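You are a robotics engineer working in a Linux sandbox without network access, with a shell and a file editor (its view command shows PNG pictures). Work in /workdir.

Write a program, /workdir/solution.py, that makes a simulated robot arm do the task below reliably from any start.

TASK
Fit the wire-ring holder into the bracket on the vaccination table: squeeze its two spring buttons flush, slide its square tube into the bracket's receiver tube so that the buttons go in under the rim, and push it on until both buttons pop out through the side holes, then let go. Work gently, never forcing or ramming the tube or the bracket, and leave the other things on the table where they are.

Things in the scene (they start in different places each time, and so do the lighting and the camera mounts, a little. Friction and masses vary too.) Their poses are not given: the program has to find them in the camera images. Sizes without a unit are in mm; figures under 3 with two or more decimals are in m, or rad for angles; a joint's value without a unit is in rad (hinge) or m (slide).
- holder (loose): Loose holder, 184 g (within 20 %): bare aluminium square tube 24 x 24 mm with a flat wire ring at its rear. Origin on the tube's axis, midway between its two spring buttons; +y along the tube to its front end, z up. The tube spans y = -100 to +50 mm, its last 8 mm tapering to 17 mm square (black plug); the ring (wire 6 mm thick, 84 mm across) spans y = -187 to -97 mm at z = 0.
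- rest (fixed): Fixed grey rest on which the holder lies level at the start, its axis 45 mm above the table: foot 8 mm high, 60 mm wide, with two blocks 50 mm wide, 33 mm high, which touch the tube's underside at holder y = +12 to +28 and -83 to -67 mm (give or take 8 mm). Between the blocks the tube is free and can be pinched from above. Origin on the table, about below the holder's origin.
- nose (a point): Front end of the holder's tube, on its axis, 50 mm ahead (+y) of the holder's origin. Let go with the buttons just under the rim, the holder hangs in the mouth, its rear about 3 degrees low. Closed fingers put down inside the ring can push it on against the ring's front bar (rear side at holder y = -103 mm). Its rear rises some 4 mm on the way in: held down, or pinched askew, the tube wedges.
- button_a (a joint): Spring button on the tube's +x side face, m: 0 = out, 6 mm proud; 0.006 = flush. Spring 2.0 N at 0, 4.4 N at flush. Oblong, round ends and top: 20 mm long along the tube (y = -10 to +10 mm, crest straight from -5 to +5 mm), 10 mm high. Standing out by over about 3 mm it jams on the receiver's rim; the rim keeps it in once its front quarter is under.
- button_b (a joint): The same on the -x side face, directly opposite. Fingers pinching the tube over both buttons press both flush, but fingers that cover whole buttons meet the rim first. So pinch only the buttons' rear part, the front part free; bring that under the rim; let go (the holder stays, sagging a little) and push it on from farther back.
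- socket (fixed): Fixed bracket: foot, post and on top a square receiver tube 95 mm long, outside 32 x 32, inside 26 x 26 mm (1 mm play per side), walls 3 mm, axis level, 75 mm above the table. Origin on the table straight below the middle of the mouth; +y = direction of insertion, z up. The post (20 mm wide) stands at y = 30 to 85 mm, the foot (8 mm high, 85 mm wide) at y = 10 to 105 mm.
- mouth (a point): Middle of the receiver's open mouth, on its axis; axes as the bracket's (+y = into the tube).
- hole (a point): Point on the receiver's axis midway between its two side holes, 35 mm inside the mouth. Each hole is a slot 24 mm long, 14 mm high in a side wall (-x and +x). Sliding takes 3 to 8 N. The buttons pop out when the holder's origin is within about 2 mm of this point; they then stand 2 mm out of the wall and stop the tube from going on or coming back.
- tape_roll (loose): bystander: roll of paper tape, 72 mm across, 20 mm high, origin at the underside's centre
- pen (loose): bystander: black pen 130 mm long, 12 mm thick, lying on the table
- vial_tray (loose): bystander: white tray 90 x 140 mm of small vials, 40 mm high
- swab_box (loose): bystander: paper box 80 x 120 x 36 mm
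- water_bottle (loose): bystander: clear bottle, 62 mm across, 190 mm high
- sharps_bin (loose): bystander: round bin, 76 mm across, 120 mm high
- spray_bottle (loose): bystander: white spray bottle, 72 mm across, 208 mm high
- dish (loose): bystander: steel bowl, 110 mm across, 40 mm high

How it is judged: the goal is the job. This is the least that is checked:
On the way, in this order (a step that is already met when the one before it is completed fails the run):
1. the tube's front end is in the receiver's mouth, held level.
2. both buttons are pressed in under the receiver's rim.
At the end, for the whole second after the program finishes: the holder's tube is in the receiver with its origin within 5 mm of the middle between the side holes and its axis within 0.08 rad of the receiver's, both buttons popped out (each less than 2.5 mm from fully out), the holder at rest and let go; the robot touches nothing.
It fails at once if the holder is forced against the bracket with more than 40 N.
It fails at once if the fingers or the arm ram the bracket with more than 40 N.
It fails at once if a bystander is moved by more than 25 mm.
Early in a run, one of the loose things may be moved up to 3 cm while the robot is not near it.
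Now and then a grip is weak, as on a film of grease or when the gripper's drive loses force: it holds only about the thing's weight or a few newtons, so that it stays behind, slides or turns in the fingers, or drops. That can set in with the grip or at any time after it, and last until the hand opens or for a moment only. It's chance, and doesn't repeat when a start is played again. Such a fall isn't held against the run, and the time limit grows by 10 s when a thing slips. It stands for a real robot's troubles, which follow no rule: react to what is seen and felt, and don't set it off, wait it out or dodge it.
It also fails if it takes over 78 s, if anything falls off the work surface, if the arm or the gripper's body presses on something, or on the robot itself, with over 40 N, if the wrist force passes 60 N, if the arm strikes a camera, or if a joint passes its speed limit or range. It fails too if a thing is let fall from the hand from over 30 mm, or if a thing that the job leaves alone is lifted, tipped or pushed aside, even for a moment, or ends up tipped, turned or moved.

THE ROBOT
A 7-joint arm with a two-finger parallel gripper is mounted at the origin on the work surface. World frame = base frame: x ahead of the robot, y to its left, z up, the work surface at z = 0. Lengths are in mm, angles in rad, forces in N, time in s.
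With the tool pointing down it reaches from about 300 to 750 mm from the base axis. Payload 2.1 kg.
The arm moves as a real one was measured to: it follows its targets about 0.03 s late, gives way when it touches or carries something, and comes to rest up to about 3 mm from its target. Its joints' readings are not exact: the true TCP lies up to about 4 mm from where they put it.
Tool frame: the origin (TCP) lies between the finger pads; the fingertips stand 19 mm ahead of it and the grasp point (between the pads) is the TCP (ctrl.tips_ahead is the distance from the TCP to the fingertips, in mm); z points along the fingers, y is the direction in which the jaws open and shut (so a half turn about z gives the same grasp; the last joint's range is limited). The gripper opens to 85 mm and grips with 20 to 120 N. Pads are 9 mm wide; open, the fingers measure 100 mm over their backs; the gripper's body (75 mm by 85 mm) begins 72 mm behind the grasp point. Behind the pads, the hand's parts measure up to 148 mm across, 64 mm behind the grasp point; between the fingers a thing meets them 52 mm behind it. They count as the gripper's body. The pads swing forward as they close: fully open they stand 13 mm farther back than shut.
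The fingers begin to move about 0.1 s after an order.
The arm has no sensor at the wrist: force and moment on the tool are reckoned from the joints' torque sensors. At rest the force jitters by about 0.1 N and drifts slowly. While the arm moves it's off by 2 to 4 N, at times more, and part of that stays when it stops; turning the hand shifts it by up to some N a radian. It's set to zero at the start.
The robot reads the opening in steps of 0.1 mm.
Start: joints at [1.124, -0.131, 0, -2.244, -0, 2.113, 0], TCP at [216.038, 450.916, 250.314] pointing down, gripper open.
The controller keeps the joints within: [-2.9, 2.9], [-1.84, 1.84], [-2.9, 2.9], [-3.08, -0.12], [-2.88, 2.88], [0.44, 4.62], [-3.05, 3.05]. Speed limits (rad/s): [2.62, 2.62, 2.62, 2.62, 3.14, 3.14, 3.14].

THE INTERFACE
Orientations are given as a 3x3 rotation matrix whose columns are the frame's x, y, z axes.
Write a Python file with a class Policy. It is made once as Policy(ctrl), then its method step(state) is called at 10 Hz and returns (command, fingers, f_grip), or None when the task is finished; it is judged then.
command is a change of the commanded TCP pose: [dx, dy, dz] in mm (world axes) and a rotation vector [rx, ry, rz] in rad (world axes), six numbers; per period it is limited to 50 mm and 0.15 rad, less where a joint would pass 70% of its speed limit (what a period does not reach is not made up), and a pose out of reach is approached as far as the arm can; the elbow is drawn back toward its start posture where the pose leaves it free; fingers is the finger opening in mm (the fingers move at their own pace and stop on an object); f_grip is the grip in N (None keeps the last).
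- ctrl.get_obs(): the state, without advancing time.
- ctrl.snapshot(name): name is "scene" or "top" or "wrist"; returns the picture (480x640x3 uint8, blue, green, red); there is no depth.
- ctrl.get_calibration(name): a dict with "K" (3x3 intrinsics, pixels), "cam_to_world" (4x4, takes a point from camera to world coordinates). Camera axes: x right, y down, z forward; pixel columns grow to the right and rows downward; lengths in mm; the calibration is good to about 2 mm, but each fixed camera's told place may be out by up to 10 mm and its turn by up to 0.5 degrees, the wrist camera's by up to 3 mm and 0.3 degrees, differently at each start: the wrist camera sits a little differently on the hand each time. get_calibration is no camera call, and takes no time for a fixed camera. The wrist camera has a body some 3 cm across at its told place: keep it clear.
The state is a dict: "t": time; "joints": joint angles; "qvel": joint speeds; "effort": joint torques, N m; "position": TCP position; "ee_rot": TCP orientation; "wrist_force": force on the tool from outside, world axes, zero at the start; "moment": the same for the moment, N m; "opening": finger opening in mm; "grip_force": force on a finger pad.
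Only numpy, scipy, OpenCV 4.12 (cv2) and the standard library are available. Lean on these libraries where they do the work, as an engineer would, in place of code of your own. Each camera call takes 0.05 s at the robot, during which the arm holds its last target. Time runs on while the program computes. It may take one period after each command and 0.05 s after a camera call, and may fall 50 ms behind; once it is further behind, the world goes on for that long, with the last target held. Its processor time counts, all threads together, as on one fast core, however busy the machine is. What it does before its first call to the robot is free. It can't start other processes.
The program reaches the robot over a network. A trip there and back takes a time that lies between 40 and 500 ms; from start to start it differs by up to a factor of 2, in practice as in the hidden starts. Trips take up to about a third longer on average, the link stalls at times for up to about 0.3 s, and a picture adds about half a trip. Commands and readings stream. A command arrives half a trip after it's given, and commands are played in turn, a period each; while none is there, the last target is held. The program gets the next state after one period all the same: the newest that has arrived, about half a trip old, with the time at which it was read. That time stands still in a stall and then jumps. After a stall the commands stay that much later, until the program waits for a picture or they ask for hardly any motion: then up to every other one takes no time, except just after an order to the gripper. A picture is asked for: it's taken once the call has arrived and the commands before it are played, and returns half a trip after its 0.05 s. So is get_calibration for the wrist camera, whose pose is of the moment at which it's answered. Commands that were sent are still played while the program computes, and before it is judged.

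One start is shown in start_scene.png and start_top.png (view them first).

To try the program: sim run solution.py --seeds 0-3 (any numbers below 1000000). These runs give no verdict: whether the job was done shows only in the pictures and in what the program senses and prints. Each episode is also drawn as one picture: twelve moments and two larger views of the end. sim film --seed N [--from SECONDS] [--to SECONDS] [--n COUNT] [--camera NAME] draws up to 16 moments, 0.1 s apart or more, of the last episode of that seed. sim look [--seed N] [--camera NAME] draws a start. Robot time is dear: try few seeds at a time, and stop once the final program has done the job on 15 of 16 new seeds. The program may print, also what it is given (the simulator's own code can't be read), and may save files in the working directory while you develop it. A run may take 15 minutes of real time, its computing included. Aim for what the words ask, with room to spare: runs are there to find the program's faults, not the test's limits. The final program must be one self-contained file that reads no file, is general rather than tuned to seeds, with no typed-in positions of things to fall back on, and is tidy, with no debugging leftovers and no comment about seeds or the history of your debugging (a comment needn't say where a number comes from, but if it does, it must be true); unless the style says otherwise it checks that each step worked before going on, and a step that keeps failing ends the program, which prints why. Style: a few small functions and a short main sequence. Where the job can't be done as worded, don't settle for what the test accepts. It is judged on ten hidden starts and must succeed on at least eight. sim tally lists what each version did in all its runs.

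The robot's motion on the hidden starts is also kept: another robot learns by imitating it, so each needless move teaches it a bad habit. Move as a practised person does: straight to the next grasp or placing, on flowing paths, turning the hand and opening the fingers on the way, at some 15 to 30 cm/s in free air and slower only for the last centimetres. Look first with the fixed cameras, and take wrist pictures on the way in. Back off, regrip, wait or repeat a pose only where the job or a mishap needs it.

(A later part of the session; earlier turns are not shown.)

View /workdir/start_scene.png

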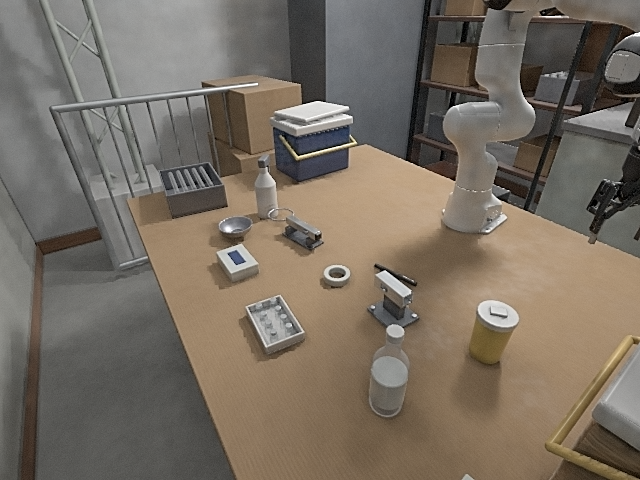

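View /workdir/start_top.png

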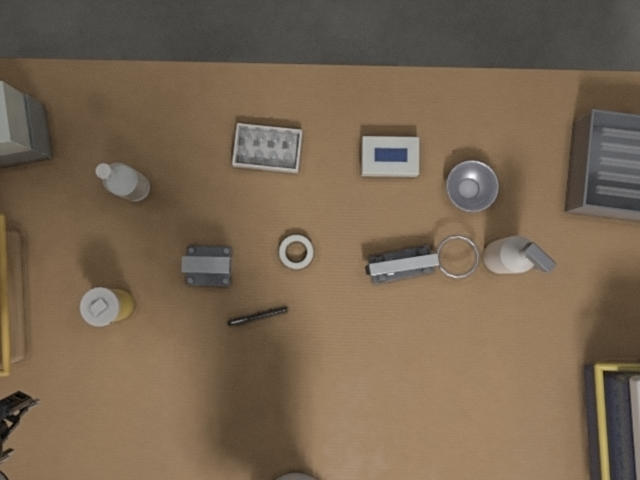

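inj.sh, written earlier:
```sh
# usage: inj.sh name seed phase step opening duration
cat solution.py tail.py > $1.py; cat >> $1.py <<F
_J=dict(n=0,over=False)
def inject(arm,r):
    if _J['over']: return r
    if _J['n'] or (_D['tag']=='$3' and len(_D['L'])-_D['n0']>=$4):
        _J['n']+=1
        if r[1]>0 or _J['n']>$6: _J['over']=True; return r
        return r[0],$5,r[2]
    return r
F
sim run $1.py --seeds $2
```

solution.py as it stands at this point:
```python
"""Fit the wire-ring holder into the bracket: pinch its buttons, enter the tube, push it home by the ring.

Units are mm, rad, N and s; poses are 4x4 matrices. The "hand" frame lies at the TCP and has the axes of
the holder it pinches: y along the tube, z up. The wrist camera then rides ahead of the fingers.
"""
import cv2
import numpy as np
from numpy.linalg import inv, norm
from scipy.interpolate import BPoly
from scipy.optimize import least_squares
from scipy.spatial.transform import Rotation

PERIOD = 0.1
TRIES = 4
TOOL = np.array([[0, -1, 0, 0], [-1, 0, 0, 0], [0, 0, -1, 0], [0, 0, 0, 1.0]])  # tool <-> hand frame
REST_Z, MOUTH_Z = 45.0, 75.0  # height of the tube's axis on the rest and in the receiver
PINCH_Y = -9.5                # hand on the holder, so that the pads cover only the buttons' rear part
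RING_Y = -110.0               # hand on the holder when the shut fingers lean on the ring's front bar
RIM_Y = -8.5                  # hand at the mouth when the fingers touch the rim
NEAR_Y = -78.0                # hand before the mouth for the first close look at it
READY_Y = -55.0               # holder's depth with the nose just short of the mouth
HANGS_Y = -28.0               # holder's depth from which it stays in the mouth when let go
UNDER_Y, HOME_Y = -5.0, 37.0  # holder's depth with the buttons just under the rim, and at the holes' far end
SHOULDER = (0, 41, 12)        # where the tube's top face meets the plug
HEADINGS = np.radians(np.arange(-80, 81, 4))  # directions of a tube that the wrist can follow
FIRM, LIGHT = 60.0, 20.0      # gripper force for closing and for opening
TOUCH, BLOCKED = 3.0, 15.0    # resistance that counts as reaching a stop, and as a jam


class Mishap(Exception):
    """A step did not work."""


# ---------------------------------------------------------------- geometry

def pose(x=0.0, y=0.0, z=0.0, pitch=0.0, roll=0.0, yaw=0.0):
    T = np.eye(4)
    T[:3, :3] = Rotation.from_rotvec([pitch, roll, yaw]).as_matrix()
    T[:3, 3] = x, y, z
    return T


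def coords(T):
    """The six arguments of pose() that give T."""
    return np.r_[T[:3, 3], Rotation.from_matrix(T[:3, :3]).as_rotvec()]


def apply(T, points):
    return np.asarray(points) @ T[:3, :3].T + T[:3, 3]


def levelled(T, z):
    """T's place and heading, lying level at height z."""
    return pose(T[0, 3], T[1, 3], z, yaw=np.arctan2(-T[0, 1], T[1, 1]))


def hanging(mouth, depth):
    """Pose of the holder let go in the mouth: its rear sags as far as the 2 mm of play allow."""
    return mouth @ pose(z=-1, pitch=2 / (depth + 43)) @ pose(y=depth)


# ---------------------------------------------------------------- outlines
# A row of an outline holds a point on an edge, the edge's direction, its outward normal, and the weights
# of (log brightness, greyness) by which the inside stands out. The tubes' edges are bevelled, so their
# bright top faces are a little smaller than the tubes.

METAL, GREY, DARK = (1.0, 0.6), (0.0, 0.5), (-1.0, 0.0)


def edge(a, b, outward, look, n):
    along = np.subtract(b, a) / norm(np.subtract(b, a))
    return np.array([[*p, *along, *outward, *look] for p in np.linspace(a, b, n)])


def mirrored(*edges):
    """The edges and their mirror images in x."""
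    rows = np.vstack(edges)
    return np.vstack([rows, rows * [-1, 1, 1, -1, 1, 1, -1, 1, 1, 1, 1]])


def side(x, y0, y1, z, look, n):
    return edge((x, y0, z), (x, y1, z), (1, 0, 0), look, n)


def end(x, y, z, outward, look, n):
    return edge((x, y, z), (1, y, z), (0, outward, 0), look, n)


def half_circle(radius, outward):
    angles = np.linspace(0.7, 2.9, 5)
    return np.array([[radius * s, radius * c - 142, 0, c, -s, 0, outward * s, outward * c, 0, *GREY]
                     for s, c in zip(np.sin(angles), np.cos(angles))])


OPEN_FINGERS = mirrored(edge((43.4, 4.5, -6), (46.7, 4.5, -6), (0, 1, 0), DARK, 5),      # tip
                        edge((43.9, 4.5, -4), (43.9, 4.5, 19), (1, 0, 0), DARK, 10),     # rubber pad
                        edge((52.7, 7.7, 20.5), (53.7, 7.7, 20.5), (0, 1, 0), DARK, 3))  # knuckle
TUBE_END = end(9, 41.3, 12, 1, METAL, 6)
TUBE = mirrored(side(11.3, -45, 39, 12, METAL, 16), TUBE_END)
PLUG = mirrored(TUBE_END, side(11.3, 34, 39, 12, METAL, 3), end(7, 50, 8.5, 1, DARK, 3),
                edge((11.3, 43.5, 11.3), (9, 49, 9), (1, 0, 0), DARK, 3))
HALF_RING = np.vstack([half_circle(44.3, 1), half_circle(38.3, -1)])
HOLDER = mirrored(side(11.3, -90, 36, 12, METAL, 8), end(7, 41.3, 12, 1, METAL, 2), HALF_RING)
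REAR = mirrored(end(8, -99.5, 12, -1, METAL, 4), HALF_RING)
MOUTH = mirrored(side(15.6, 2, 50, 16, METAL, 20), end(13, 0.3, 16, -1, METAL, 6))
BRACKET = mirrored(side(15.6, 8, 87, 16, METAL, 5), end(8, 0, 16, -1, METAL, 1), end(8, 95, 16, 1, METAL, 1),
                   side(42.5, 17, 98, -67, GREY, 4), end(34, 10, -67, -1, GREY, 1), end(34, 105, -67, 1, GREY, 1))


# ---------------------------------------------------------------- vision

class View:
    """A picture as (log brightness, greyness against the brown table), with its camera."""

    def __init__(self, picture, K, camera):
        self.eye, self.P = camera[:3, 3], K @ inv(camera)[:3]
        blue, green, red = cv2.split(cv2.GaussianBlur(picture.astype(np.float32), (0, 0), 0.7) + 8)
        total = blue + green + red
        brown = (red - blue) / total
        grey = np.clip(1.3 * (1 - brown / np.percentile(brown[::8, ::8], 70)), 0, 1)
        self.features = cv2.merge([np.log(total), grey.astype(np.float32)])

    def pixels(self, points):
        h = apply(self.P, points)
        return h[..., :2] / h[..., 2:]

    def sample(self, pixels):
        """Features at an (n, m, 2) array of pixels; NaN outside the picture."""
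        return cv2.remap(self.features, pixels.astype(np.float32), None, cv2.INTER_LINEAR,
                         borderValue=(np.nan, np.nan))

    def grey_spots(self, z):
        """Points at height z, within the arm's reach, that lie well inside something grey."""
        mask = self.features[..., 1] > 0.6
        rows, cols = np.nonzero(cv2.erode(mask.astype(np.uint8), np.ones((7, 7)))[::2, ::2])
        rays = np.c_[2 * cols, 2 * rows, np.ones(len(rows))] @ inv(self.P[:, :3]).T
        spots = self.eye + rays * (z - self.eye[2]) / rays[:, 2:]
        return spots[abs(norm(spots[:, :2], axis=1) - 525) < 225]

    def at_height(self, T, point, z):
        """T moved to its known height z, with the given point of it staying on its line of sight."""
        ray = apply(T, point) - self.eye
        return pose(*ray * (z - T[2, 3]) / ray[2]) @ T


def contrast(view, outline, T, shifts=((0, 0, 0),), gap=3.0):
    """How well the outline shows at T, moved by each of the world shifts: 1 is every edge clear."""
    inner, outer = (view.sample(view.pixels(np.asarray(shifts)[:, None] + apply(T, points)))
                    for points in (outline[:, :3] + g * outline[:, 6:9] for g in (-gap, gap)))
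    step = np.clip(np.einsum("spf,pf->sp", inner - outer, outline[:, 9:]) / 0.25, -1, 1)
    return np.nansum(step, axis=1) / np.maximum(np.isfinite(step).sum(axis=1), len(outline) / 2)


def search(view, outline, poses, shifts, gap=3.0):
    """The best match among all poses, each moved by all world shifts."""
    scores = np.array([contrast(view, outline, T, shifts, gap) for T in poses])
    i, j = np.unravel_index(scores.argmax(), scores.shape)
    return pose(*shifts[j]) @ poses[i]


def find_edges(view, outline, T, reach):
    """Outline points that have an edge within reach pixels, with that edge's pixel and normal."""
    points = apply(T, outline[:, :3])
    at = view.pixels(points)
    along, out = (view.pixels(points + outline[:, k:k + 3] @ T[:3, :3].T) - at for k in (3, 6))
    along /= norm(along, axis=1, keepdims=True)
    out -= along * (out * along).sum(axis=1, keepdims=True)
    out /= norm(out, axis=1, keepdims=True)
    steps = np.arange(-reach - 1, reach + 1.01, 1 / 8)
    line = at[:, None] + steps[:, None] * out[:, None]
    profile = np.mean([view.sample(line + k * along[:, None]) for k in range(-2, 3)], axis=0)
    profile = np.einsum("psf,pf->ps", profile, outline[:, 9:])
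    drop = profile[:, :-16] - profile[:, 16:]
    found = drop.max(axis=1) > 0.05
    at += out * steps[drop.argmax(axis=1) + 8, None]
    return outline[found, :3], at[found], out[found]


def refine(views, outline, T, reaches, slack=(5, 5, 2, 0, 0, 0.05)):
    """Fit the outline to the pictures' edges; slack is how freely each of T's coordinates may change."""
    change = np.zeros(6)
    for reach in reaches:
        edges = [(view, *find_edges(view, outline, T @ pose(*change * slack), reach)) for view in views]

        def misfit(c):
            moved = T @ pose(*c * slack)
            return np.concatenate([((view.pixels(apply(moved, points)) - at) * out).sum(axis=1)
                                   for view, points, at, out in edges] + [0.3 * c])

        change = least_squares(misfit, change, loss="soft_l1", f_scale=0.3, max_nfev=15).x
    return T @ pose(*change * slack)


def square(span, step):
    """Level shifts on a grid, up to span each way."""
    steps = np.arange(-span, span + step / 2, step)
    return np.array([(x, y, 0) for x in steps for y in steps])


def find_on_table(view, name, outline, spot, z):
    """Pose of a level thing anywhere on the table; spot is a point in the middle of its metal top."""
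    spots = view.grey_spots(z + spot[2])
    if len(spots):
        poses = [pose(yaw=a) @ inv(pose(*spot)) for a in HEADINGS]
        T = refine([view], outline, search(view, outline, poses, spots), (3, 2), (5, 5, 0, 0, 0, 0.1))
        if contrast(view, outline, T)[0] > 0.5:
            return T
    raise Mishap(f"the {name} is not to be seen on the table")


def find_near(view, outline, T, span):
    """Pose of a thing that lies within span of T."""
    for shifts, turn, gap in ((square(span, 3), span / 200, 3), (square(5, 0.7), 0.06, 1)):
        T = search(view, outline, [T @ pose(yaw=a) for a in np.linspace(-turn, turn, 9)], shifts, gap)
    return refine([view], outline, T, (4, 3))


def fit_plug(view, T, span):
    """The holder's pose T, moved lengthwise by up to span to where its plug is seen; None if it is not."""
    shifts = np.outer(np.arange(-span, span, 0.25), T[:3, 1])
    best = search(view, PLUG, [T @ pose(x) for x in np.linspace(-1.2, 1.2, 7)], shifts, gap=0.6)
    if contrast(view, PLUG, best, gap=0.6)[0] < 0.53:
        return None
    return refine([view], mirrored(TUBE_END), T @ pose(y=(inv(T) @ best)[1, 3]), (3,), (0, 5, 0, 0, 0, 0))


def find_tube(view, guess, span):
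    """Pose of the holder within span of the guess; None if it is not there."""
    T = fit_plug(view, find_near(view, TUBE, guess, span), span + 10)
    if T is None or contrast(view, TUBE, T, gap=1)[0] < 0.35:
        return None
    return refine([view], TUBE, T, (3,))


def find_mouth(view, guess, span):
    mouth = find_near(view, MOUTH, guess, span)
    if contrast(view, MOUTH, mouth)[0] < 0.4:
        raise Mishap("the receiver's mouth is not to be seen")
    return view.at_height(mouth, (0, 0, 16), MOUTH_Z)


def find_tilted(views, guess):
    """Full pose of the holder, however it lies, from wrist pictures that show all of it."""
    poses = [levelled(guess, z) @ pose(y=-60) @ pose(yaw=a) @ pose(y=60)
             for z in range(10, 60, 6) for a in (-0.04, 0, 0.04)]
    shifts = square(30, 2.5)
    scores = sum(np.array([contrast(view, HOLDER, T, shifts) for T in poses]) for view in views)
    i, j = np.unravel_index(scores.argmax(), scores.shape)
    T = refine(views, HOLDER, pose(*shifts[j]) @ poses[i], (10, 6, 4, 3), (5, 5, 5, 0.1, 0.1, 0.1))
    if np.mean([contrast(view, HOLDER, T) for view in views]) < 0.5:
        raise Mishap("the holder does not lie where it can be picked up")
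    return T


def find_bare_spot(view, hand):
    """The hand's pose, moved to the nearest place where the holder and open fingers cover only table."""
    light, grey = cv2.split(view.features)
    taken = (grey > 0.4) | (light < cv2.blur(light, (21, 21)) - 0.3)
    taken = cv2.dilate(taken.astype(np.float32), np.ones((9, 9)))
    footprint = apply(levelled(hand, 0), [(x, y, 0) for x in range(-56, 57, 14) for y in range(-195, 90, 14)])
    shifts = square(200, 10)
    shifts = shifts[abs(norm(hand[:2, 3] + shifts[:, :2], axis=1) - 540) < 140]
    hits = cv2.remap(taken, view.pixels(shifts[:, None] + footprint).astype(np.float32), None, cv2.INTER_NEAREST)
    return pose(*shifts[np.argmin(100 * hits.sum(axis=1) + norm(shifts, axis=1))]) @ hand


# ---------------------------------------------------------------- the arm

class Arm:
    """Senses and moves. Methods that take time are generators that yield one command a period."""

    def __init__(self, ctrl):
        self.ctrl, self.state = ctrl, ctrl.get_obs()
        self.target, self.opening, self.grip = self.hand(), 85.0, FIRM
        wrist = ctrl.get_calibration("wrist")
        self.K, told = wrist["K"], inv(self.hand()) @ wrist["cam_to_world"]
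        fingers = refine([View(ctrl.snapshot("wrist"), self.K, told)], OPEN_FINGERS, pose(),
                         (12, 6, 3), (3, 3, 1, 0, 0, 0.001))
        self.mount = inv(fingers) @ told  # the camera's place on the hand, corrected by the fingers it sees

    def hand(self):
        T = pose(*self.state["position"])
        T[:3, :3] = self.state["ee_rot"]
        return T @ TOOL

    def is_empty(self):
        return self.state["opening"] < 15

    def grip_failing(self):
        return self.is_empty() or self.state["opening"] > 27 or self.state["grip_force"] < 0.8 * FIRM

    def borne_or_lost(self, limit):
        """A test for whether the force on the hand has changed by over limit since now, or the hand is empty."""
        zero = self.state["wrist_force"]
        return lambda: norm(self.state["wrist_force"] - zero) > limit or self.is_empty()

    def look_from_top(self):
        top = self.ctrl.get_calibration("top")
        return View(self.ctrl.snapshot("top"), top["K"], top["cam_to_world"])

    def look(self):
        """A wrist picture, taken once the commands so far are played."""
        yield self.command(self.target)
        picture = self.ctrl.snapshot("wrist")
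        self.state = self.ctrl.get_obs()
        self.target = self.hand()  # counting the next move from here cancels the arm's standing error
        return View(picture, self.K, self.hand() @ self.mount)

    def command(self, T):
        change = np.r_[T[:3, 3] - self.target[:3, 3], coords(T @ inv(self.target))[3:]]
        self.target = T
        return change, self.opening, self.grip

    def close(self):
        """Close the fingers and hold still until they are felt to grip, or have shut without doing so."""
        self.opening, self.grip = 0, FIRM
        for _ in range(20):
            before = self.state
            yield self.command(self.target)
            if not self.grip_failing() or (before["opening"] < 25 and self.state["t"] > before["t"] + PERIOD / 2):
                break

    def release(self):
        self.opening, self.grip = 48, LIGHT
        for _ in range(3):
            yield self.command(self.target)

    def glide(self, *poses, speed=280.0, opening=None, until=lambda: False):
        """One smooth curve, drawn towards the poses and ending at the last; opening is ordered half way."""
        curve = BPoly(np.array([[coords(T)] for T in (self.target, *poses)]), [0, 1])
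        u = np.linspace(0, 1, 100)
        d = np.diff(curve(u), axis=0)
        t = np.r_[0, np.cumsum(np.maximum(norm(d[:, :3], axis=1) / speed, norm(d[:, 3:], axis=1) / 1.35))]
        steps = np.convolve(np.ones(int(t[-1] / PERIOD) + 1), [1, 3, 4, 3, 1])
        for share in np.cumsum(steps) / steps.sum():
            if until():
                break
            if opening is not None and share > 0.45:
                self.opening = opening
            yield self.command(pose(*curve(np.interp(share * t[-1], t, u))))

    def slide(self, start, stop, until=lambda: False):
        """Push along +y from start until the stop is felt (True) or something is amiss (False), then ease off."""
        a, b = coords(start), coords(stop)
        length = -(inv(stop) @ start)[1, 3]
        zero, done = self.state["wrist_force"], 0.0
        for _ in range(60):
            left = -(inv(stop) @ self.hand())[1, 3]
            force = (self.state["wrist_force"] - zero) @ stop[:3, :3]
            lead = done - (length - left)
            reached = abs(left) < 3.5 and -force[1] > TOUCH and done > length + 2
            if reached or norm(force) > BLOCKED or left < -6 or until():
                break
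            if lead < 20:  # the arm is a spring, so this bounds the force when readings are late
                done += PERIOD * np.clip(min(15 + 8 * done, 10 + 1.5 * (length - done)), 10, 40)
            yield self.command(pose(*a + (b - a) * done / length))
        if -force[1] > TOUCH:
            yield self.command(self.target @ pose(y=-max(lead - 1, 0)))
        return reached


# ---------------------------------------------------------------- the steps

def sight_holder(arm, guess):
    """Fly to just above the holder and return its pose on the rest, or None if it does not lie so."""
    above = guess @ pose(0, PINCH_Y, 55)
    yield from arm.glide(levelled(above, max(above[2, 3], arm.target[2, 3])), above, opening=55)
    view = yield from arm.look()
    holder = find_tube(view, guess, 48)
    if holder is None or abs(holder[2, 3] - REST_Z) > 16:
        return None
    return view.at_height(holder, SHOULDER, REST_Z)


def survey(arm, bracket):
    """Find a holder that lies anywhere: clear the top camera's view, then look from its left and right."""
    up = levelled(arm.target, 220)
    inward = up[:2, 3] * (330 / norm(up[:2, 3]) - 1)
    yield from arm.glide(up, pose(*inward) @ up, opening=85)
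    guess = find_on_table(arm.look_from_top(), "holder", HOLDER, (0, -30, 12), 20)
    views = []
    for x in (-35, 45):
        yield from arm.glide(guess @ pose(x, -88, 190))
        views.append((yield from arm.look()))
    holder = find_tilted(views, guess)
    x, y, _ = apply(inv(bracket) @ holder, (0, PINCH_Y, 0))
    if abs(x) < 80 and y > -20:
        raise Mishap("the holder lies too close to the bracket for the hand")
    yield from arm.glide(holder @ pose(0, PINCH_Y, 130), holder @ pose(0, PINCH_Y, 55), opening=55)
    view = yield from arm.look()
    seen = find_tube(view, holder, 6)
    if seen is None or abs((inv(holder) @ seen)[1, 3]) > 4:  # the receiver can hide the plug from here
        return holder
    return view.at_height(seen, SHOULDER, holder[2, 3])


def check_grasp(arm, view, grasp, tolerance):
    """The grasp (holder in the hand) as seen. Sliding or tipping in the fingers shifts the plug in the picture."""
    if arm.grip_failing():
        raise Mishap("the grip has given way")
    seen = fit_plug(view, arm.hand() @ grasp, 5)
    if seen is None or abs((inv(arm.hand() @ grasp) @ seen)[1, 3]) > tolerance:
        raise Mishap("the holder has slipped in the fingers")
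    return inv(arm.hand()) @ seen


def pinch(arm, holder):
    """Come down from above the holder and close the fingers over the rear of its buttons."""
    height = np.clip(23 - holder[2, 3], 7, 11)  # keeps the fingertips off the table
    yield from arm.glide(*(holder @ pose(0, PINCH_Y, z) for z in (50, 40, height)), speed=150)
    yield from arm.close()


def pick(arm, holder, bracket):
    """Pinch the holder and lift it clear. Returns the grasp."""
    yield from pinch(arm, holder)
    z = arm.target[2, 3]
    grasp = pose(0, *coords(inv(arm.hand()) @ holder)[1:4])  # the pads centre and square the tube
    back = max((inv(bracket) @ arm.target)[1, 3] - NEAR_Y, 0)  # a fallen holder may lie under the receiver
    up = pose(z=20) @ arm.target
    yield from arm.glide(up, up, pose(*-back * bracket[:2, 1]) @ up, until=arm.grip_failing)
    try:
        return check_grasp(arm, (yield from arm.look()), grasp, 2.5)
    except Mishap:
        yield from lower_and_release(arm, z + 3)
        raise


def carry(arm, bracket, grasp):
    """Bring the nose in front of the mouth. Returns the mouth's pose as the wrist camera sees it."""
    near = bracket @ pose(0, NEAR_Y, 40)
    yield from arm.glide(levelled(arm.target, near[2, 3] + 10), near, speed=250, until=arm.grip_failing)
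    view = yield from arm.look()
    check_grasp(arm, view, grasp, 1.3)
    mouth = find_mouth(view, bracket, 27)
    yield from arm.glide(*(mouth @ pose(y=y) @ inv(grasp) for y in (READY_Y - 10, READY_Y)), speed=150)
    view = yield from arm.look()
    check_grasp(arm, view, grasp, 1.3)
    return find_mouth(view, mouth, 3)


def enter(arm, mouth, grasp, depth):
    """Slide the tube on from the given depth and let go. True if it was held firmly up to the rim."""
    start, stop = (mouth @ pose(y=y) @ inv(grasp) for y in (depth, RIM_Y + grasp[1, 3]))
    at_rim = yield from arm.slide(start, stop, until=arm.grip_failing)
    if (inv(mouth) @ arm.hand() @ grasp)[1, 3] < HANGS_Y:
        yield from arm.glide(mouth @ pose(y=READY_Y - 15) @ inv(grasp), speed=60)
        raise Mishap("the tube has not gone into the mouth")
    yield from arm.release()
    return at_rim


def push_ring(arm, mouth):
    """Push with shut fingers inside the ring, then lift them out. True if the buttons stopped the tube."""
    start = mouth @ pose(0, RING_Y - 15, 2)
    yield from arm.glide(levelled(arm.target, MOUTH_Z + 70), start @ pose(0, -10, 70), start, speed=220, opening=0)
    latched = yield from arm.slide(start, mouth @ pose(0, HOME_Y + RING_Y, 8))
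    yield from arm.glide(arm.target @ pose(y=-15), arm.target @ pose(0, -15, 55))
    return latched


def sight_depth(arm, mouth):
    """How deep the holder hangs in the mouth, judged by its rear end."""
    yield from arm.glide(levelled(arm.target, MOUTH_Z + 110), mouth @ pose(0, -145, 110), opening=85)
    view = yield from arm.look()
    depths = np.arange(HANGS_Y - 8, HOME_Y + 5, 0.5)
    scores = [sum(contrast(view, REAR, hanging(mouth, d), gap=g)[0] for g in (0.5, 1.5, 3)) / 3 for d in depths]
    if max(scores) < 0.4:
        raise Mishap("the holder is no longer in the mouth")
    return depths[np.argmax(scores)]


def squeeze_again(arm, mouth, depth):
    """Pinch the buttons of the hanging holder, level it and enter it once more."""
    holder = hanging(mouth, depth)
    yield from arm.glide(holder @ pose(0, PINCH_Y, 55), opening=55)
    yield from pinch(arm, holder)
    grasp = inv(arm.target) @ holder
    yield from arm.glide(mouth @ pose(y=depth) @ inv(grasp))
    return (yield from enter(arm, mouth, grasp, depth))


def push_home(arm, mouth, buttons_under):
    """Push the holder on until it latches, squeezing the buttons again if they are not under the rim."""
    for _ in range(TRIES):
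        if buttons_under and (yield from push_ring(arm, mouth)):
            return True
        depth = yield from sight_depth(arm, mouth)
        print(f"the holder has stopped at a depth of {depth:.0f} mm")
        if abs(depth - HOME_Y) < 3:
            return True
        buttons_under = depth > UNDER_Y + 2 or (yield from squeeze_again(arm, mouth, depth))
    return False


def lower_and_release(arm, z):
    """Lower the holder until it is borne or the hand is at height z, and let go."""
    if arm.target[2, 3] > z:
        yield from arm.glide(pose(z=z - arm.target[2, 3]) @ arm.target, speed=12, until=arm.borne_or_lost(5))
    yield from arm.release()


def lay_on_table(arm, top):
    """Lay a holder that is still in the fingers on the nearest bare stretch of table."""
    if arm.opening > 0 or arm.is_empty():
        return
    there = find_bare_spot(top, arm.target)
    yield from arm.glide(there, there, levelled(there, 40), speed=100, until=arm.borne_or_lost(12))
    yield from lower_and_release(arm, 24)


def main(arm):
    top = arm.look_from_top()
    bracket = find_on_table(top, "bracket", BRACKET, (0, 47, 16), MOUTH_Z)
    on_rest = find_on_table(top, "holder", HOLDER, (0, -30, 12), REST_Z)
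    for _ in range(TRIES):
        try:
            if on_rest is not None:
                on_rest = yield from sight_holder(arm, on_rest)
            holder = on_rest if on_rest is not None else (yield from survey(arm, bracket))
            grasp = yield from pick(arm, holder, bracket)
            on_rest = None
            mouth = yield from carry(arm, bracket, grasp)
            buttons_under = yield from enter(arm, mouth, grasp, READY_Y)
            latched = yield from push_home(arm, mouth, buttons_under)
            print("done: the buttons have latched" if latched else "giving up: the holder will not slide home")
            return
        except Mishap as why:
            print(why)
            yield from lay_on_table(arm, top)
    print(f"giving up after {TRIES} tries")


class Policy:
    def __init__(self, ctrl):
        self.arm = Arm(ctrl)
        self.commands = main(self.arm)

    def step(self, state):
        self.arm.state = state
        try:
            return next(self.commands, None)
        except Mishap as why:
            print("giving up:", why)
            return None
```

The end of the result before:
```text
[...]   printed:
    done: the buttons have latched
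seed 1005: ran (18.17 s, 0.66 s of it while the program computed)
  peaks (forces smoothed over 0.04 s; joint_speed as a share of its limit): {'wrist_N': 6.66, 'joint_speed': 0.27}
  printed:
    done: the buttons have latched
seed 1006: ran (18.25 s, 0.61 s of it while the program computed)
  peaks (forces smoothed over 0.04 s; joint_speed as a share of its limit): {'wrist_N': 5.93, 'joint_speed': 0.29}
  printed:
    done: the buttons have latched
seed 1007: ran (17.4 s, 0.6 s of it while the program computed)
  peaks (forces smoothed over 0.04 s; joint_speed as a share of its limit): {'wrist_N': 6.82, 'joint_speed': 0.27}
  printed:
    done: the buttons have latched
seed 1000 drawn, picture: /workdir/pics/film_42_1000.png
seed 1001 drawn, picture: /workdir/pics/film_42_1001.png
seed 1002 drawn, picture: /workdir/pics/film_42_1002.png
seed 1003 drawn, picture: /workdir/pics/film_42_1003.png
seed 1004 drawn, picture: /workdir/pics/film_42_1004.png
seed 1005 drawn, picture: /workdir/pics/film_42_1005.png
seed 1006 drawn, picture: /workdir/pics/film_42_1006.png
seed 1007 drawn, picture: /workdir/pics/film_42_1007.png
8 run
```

```bash
cd /workdir; sim run solution.py --seeds 1008-1015 | grep -v drawn; python3 -c "
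import cv2,glob,numpy as np
F=sorted(glob.glob('pics/film_*_10[01][0-9].png'),key=lambda f:f[-8:]);P=[cv2.resize(cv2.imread(f)[675:],(660,248),interpolation=3) for f in F];P+=[P[0]*0]*2
cv2.imwrite('m.png',np.vstack([np.hstack(P[k:k+3]) for k in range(0,18,3)]))"
```

View /workdir/m.png

```text
seed 1008: ran (17.32 s, 0.52 s of it while the program computed)
  peaks (forces smoothed over 0.04 s; joint_speed as a share of its limit): {'wrist_N': 5.94, 'joint_speed': 0.34}
  printed:
    done: the buttons have latched
seed 1009: ran (17.26 s, 0.55 s of it while the program computed)
  peaks (forces smoothed over 0.04 s; joint_speed as a share of its limit): {'wrist_N': 5.22, 'joint_speed': 0.28}
  printed:
    done: the buttons have latched
seed 1010: ran (18.17 s, 0.68 s of it while the program computed)
  peaks (forces smoothed over 0.04 s; joint_speed as a share of its limit): {'wrist_N': 7.21, 'joint_speed': 0.27}
  printed:
    done: the buttons have latched
seed 1011: ran (18.04 s, 0.62 s of it while the program computed)
  peaks (forces smoothed over 0.04 s; joint_speed as a share of its limit): {'wrist_N': 5.62, 'joint_speed': 0.37}
  printed:
    done: the buttons have latched
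seed 1012: ran (17.57 s, 0.39 s of it while the program computed)
  peaks (forces smoothed over 0.04 s; joint_speed as a share of its limit): {'wrist_N': 5.35, 'joint_speed': 0.26}
  printed:
    done: the buttons have latched
seed 1013: ran (17.51 s, 0.53 s of it while the program computed)
  peaks (forces smoothed over 0.04 s; joint_speed as a share of its limit): {'wrist_N': 5.5, 'joint_speed': 0.28}
  printed:
    done: the buttons have latched
seed 1014: ran (17.99 s, 0.64 s of it while the program computed)
  peaks (forces smoothed over 0.04 s; joint_speed as a share of its limit): {'wrist_N': 6.97, 'joint_speed': 0.28}
  printed:
    done: the buttons have latched
seed 1015: ran (17.87 s, 0.59 s of it while the program computed)
  peaks (forces smoothed over 0.04 s; joint_speed as a share of its limit): {'wrist_N': 5.66, 'joint_speed': 0.29}
  printed:
    done: the buttons have latched
8 run
```

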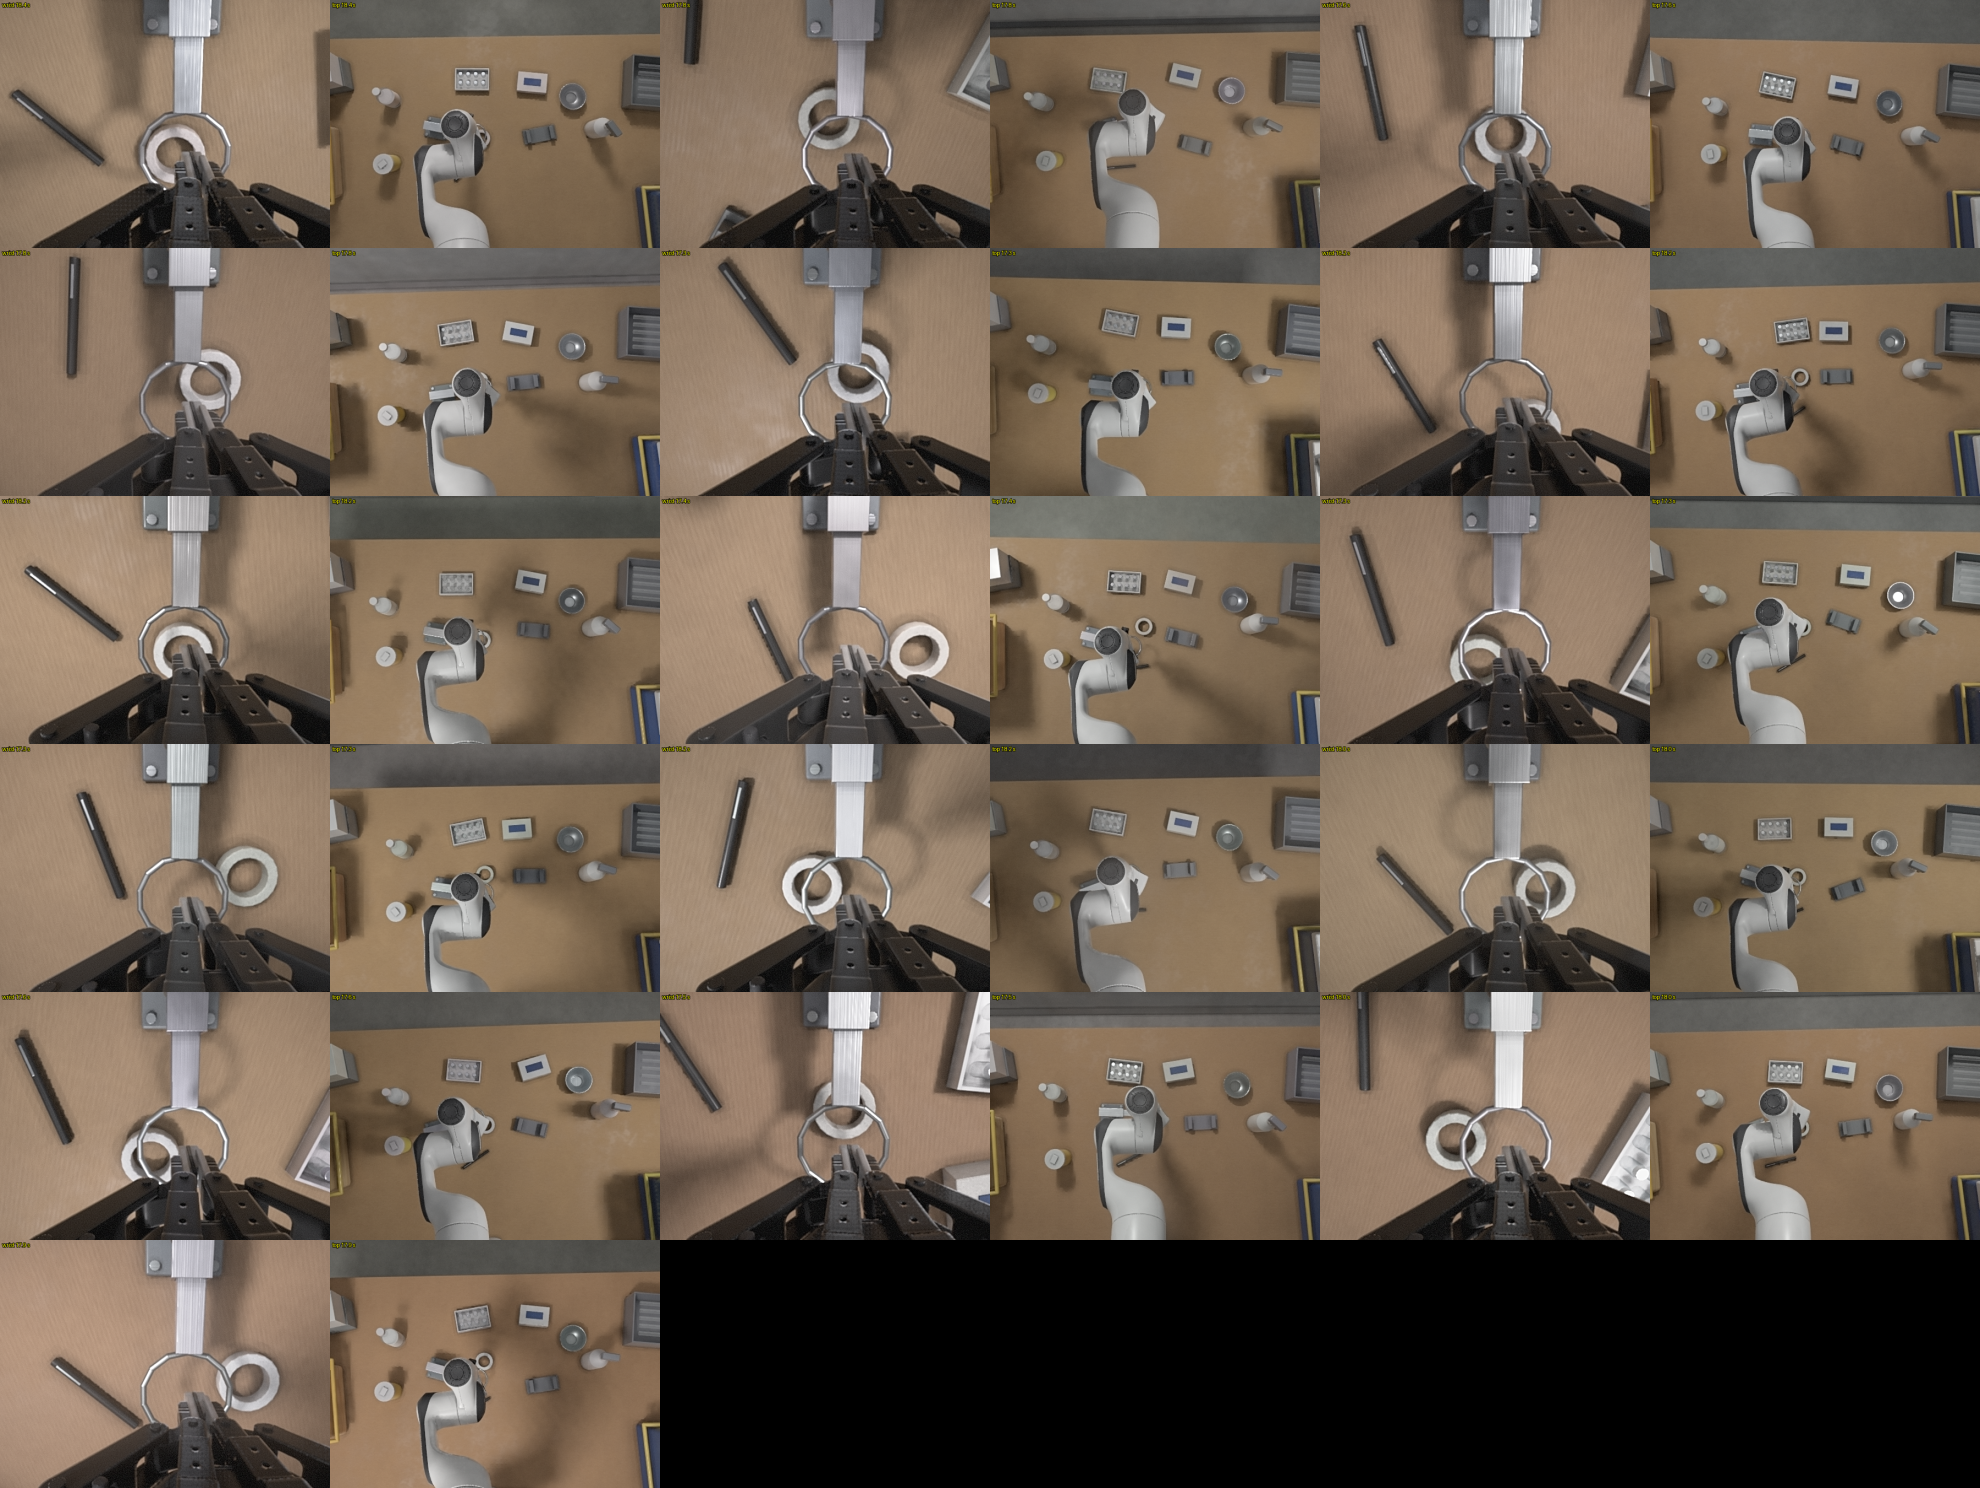

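```bash
cd /workdir; python3 - <<'E'
from solution import *
import pickle
L,I,B=pickle.load(open('d/e_82604.pkl','rb'))
_,st,tg,_=[l for l in L if l[0]=='carry'][14]
a=Arm.__new__(Arm);a.state,a.target,a.opening,a.grip=st,tg,0,FIRM
C=list(lay_on_table(a,View(*I[1][1:4])));print(len(C),coords(a.target).round(1),max(norm(c[0][:3]) for c in C),C[-1][1:])
E
sim tally | tail -30; mkdir -p dev; mv probe*.py t[0-9].py vis*.py mot.py z.py show.py tail.py i[abc].py inj.sh dev.py looks.txt m*.png d dev/; grep -nE "seed|pickle|open\(" solution.py; ls
```

```text
52 [629.6 239.2  24.    0.    0.    0. ] 9.72588028850038 (48, 20.0)
versions 1-5: 16 runs
version 6, dev.py: 6 runs, on seeds 13-18; peak wrist force 26 N, highest fall 0 mm, largest shift of a thing to be left alone 0 mm
version 7, ia.py: 1 runs, on seeds 20; peak wrist force 8 N, highest fall 8 mm, largest shift of a thing to be left alone 0 mm
version 8, ib.py: 1 runs, on seeds 21; peak wrist force 7 N, highest fall 16 mm, largest shift of a thing to be left alone 0 mm
version 9, ic.py: 1 runs, on seeds 22; peak wrist force 6 N, highest fall 0 mm, largest shift of a thing to be left alone 0 mm
version 10, ia.py: 1 runs, on seeds 23; peak wrist force 9 N, highest fall 4 mm, largest shift of a thing to be left alone 0 mm
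version 11, ib.py: 1 runs, on seeds 24; peak wrist force 8 N, highest fall 31 mm, largest shift of a thing to be left alone 1 mm
version 12, ic.py: 2 runs, on seeds 25-26; peak wrist force 8 N, highest fall 0 mm, largest shift of a thing to be left alone 0 mm
version 13, ib.py: 1 runs, on seeds 24; peak wrist force 6 N, highest fall 0 mm, largest shift of a thing to be left alone 0 mm
version 14, ic.py: 2 runs, on seeds 27-28; peak wrist force 10 N, highest fall 0 mm, largest shift of a thing to be left alone 0 mm
version 15, ib.py: 1 runs, on seeds 24; peak wrist force 25 N, highest fall 34 mm, largest shift of a thing to be left alone 4 mm
version 16, ic.py: 1 runs, on seeds 27; peak wrist force 5 N, highest fall 0 mm, largest shift of a thing to be left alone 0 mm
version 17, solution.py as it stands: 16 runs, on seeds 1000-1015; peak wrist force 7 N, highest fall 0 mm, largest shift of a thing to be left alone 0 mm
dev
pics
solution.py
start_scene.png
start_top.png
```

```bash
cd /workdir; python3 - <<'E'
s=open('solution.py').read()
def rep(a,b):
    global s
    assert a in s,a
    s=s.replace(a,b)
rep('def find_bare_spot(view, hand):\n    """The hand\'s pose, moved to the nearest place where the holder and open fingers cover only table."""','def find_bare_spot(view, hand, bracket):\n    """The nearest hand pose short of the bracket at which the holder and open fingers cover only table."""')
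rep('''    shifts = square(200, 10)
    shifts = shifts[abs(norm(hand[:2, 3] + shifts[:, :2], axis=1) - 540) < 140]
''','''    shifts = square(260, 10)
    places = hand[:3, 3] + shifts
    shifts = shifts[(abs(norm(places[:, :2], axis=1) - 530) < 150) & (apply(inv(bracket), places)[:, 1] < NEAR_Y)]
''')
rep('find_bare_spot(top, arm.target)','find_bare_spot(top, arm.target, bracket)')
rep('lay_on_table(arm, top)','lay_on_table(arm, top, bracket)')
open('solution.py','w').write(s)
E
mkdir -p d; cp dev/tail.py .; sh dev/inj.sh ia 30 carry 11 28 999; mv d/* dev/d/; rmdir d; mv ia.py tail.py dev/; sim tally | tail -1
```

```text
seed 30: ran (30.99 s, 1.02 s of it while the program computed)
  peaks (forces smoothed over 0.04 s; joint_speed as a share of its limit): {'wrist_N': 9.67, 'joint_speed': 0.38}
  printed:
    ID 19447 mount [-19.8  70.5 152.5]
        tube (array([ 2.7,  3.7, -0.7]), '1.00 0.96')
    4.3 sight_holder [ 543.4 -122.4   45.     0.     0.   -14.3]
        held 0.77 c 0.91 F 61
    6.5 pick [-0.   9.7 -7.7 -0.  -0.   0. ] open 21.4
        held -3.09 c 0.77 F 3
    the grip has given way
    12.9 lower_and_release [372.8 -77.8  25.5  -0.2  -0.    4. ]
        tube (array([0.9, 0.2, 1.6]), '1.00 0.83')
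    18.1 survey [373.3 -66.4  12.5   0.9   0.    2.1]
        held -0.08 c 0.96 F 60
    20.3 pick [  0.    8.7 -11.9  -0.    0.   -0. ] open 21.1
        held -0.28 c 0.94 F 60
        mouth [5.2 4.6 0.  0.  0.  0.7] 0.95
        held -0.28 c 0.97 F 60
        mouth [ 0.1  0.4  0.   0.   0.  -0.7] 0.96
    25.5 enter [ 0.5 -8.  12.9 -0.2 -0.2 -0. ]
    29.6 push_ring True 37.5
    done: the buttons have latched
seed 30 drawn, picture: /workdir/pics/film_51_30.png
1 run
The program as it stands hasn't run.
```

```bash
cd /workdir; sim run solution.py --seeds 2000-2015 | grep -v -e drawn -e printed; sim tally | tail -2; python3 -c "
import cv2,glob,numpy as np
F=sorted(glob.glob('pics/film_*_20[01][0-9].png'),key=lambda f:f[-8:]);P=[cv2.resize(cv2.imread(f)[675:],(660,248),interpolation=3) for f in F];P+=[P[0]*0]*(-len(P)%3)
cv2.imwrite('dev/m.png',np.vstack([np.hstack(P[k:k+3]) for k in range(0,len(P),3)]))"
```

View /workdir/dev/m.png

```text
seed 2000: ran (18.72 s, 0.56 s of it while the program computed)
  peaks (forces smoothed over 0.04 s; joint_speed as a share of its limit): {'wrist_N': 5.95, 'joint_speed': 0.28}
    done: the buttons have latched
seed 2001: ran (18.43 s, 0.67 s of it while the program computed)
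  peaks (forces smoothed over 0.04 s; joint_speed as a share of its limit): {'wrist_N': 8.18, 'joint_speed': 0.29}
    done: the buttons have latched
seed 2002: ran (17.92 s, 0.51 s of it while the program computed)
  peaks (forces smoothed over 0.04 s; joint_speed as a share of its limit): {'wrist_N': 5.44, 'joint_speed': 0.27}
    done: the buttons have latched
seed 2003: ran (18.01 s, 0.62 s of it while the program computed)
  peaks (forces smoothed over 0.04 s; joint_speed as a share of its limit): {'wrist_N': 5.29, 'joint_speed': 0.28}
    done: the buttons have latched
seed 2004: ran (18.52 s, 0.57 s of it while the program computed)
  peaks (forces smoothed over 0.04 s; joint_speed as a share of its limit): {'wrist_N': 7.21, 'joint_speed': 0.33}
    done: the buttons have latched
seed 2005: ran (18.12 s, 0.59 s of it while the program computed)
  peaks (forces smoothed over 0.04 s; joint_speed as a share of its limit): {'wrist_N': 6.11, 'joint_speed': 0.28}
    done: the buttons have latched
seed 2006: ran (20.68 s, 0.67 s of it while the program computed)
  peaks (forces smoothed over 0.04 s; joint_speed as a share of its limit): {'wrist_N': 7.3, 'joint_speed': 0.28}
    the grip has given way
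    done: the buttons have latched
seed 2007: ran (17.52 s, 0.65 s of it while the program computed)
  peaks (forces smoothed over 0.04 s; joint_speed as a share of its limit): {'wrist_N': 5.58, 'joint_speed': 0.28}
    done: the buttons have latched
seed 2008: ran (21.91 s, 0.69 s of it while the program computed)
  peaks (forces smoothed over 0.04 s; joint_speed as a share of its limit): {'wrist_N': 6.35, 'joint_speed': 0.38}
    the grip has given way
    done: the buttons have latched
seed 2009: ran (23.23 s, 0.59 s of it while the program computed)
  peaks (forces smoothed over 0.04 s; joint_speed as a share of its limit): {'wrist_N': 6.89, 'joint_speed': 0.33}
    the grip has given way
    done: the buttons have latched
seed 2010: ran (18.22 s, 0.58 s of it while the program computed)
  peaks (forces smoothed over 0.04 s; joint_speed as a share of its limit): {'wrist_N': 7.3, 'joint_speed': 0.29}
    done: the buttons have latched
seed 2011: ran (17.37 s, 0.52 s of it while the program computed)
  peaks (forces smoothed over 0.04 s; joint_speed as a share of its limit): {'wrist_N': 5.48, 'joint_speed': 0.31}
    done: the buttons have latched
seed 2012: ran (16.85 s, 0.61 s of it while the program computed)
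  peaks (forces smoothed over 0.04 s; joint_speed as a share of its limit): {'wrist_N': 4.88, 'joint_speed': 0.27}
    done: the buttons have latched
seed 2013: ran (17.84 s, 0.57 s of it while the program computed)
  peaks (forces smoothed over 0.04 s; joint_speed as a share of its limit): {'wrist_N': 6.07, 'joint_speed': 0.28}
    done: the buttons have latched
seed 2014: ran (17.52 s, 0.53 s of it while the program computed)
  peaks (forces smoothed over 0.04 s; joint_speed as a share of its limit): {'wrist_N': 5.45, 'joint_speed': 0.26}
    done: the buttons have latched
seed 2015: ran (17.85 s, 0.61 s of it while the program computed)
  peaks (forces smoothed over 0.04 s; joint_speed as a share of its limit): {'wrist_N': 8.53, 'joint_speed': 0.29}
    done: the buttons have latched
16 run
version 18, ia.py: 1 runs, on seeds 30; peak wrist force 10 N, highest fall 1 mm, largest shift of a thing to be left alone 0 mm
version 19, solution.py as it stands: 16 runs, on seeds 2000-2015; peak wrist force 8 N, highest fall 0 mm, largest shift of a thing to be left alone 0 mm
```

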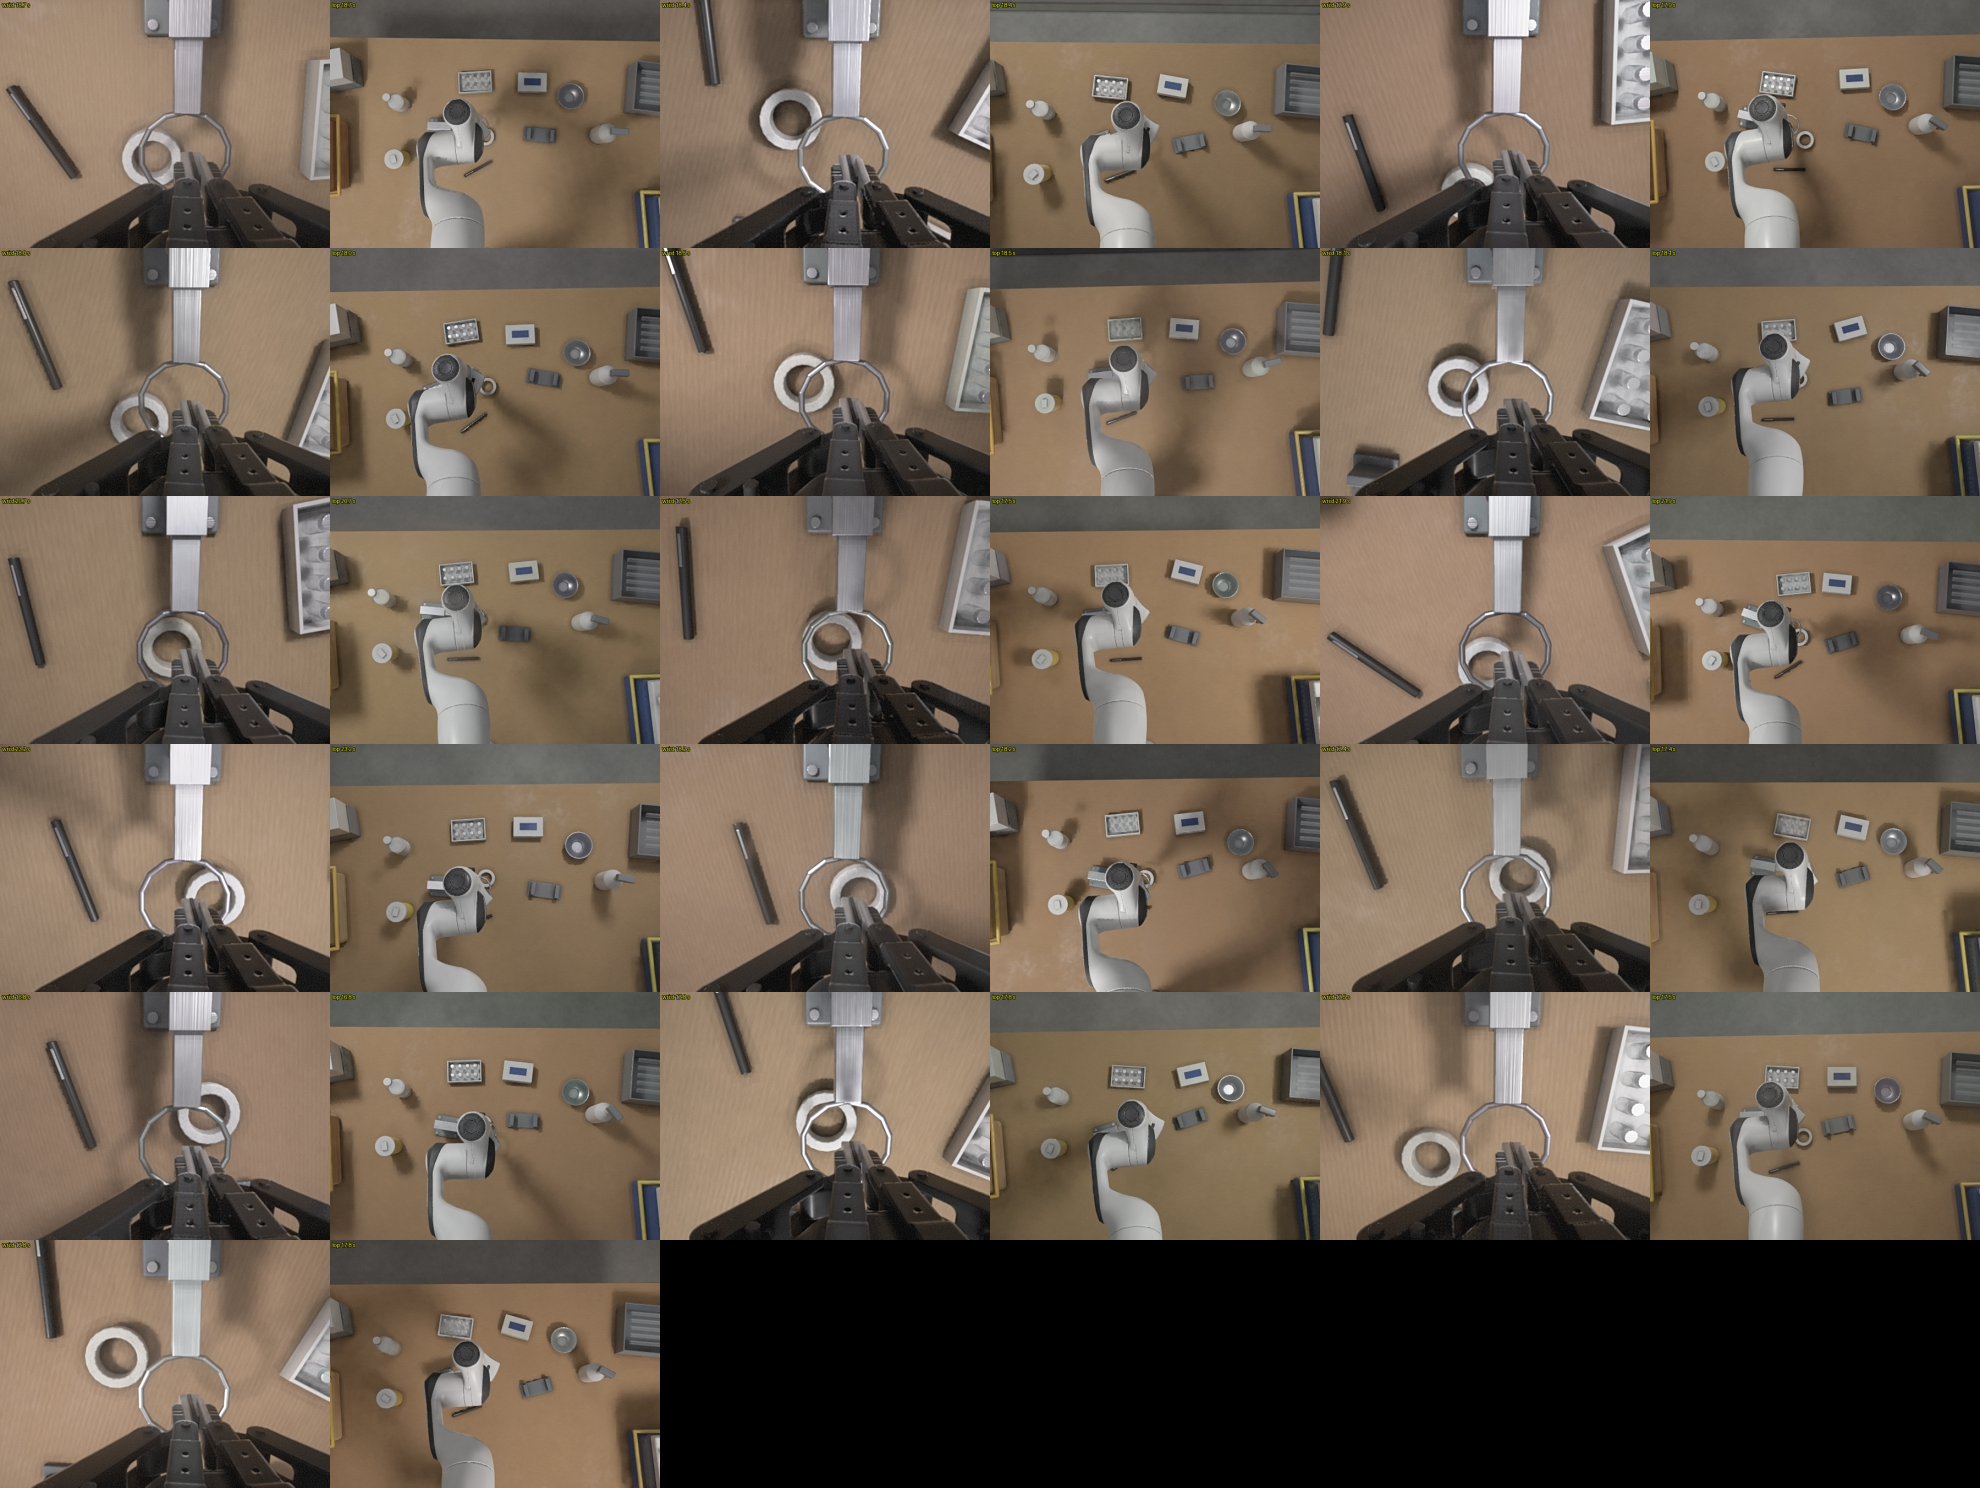

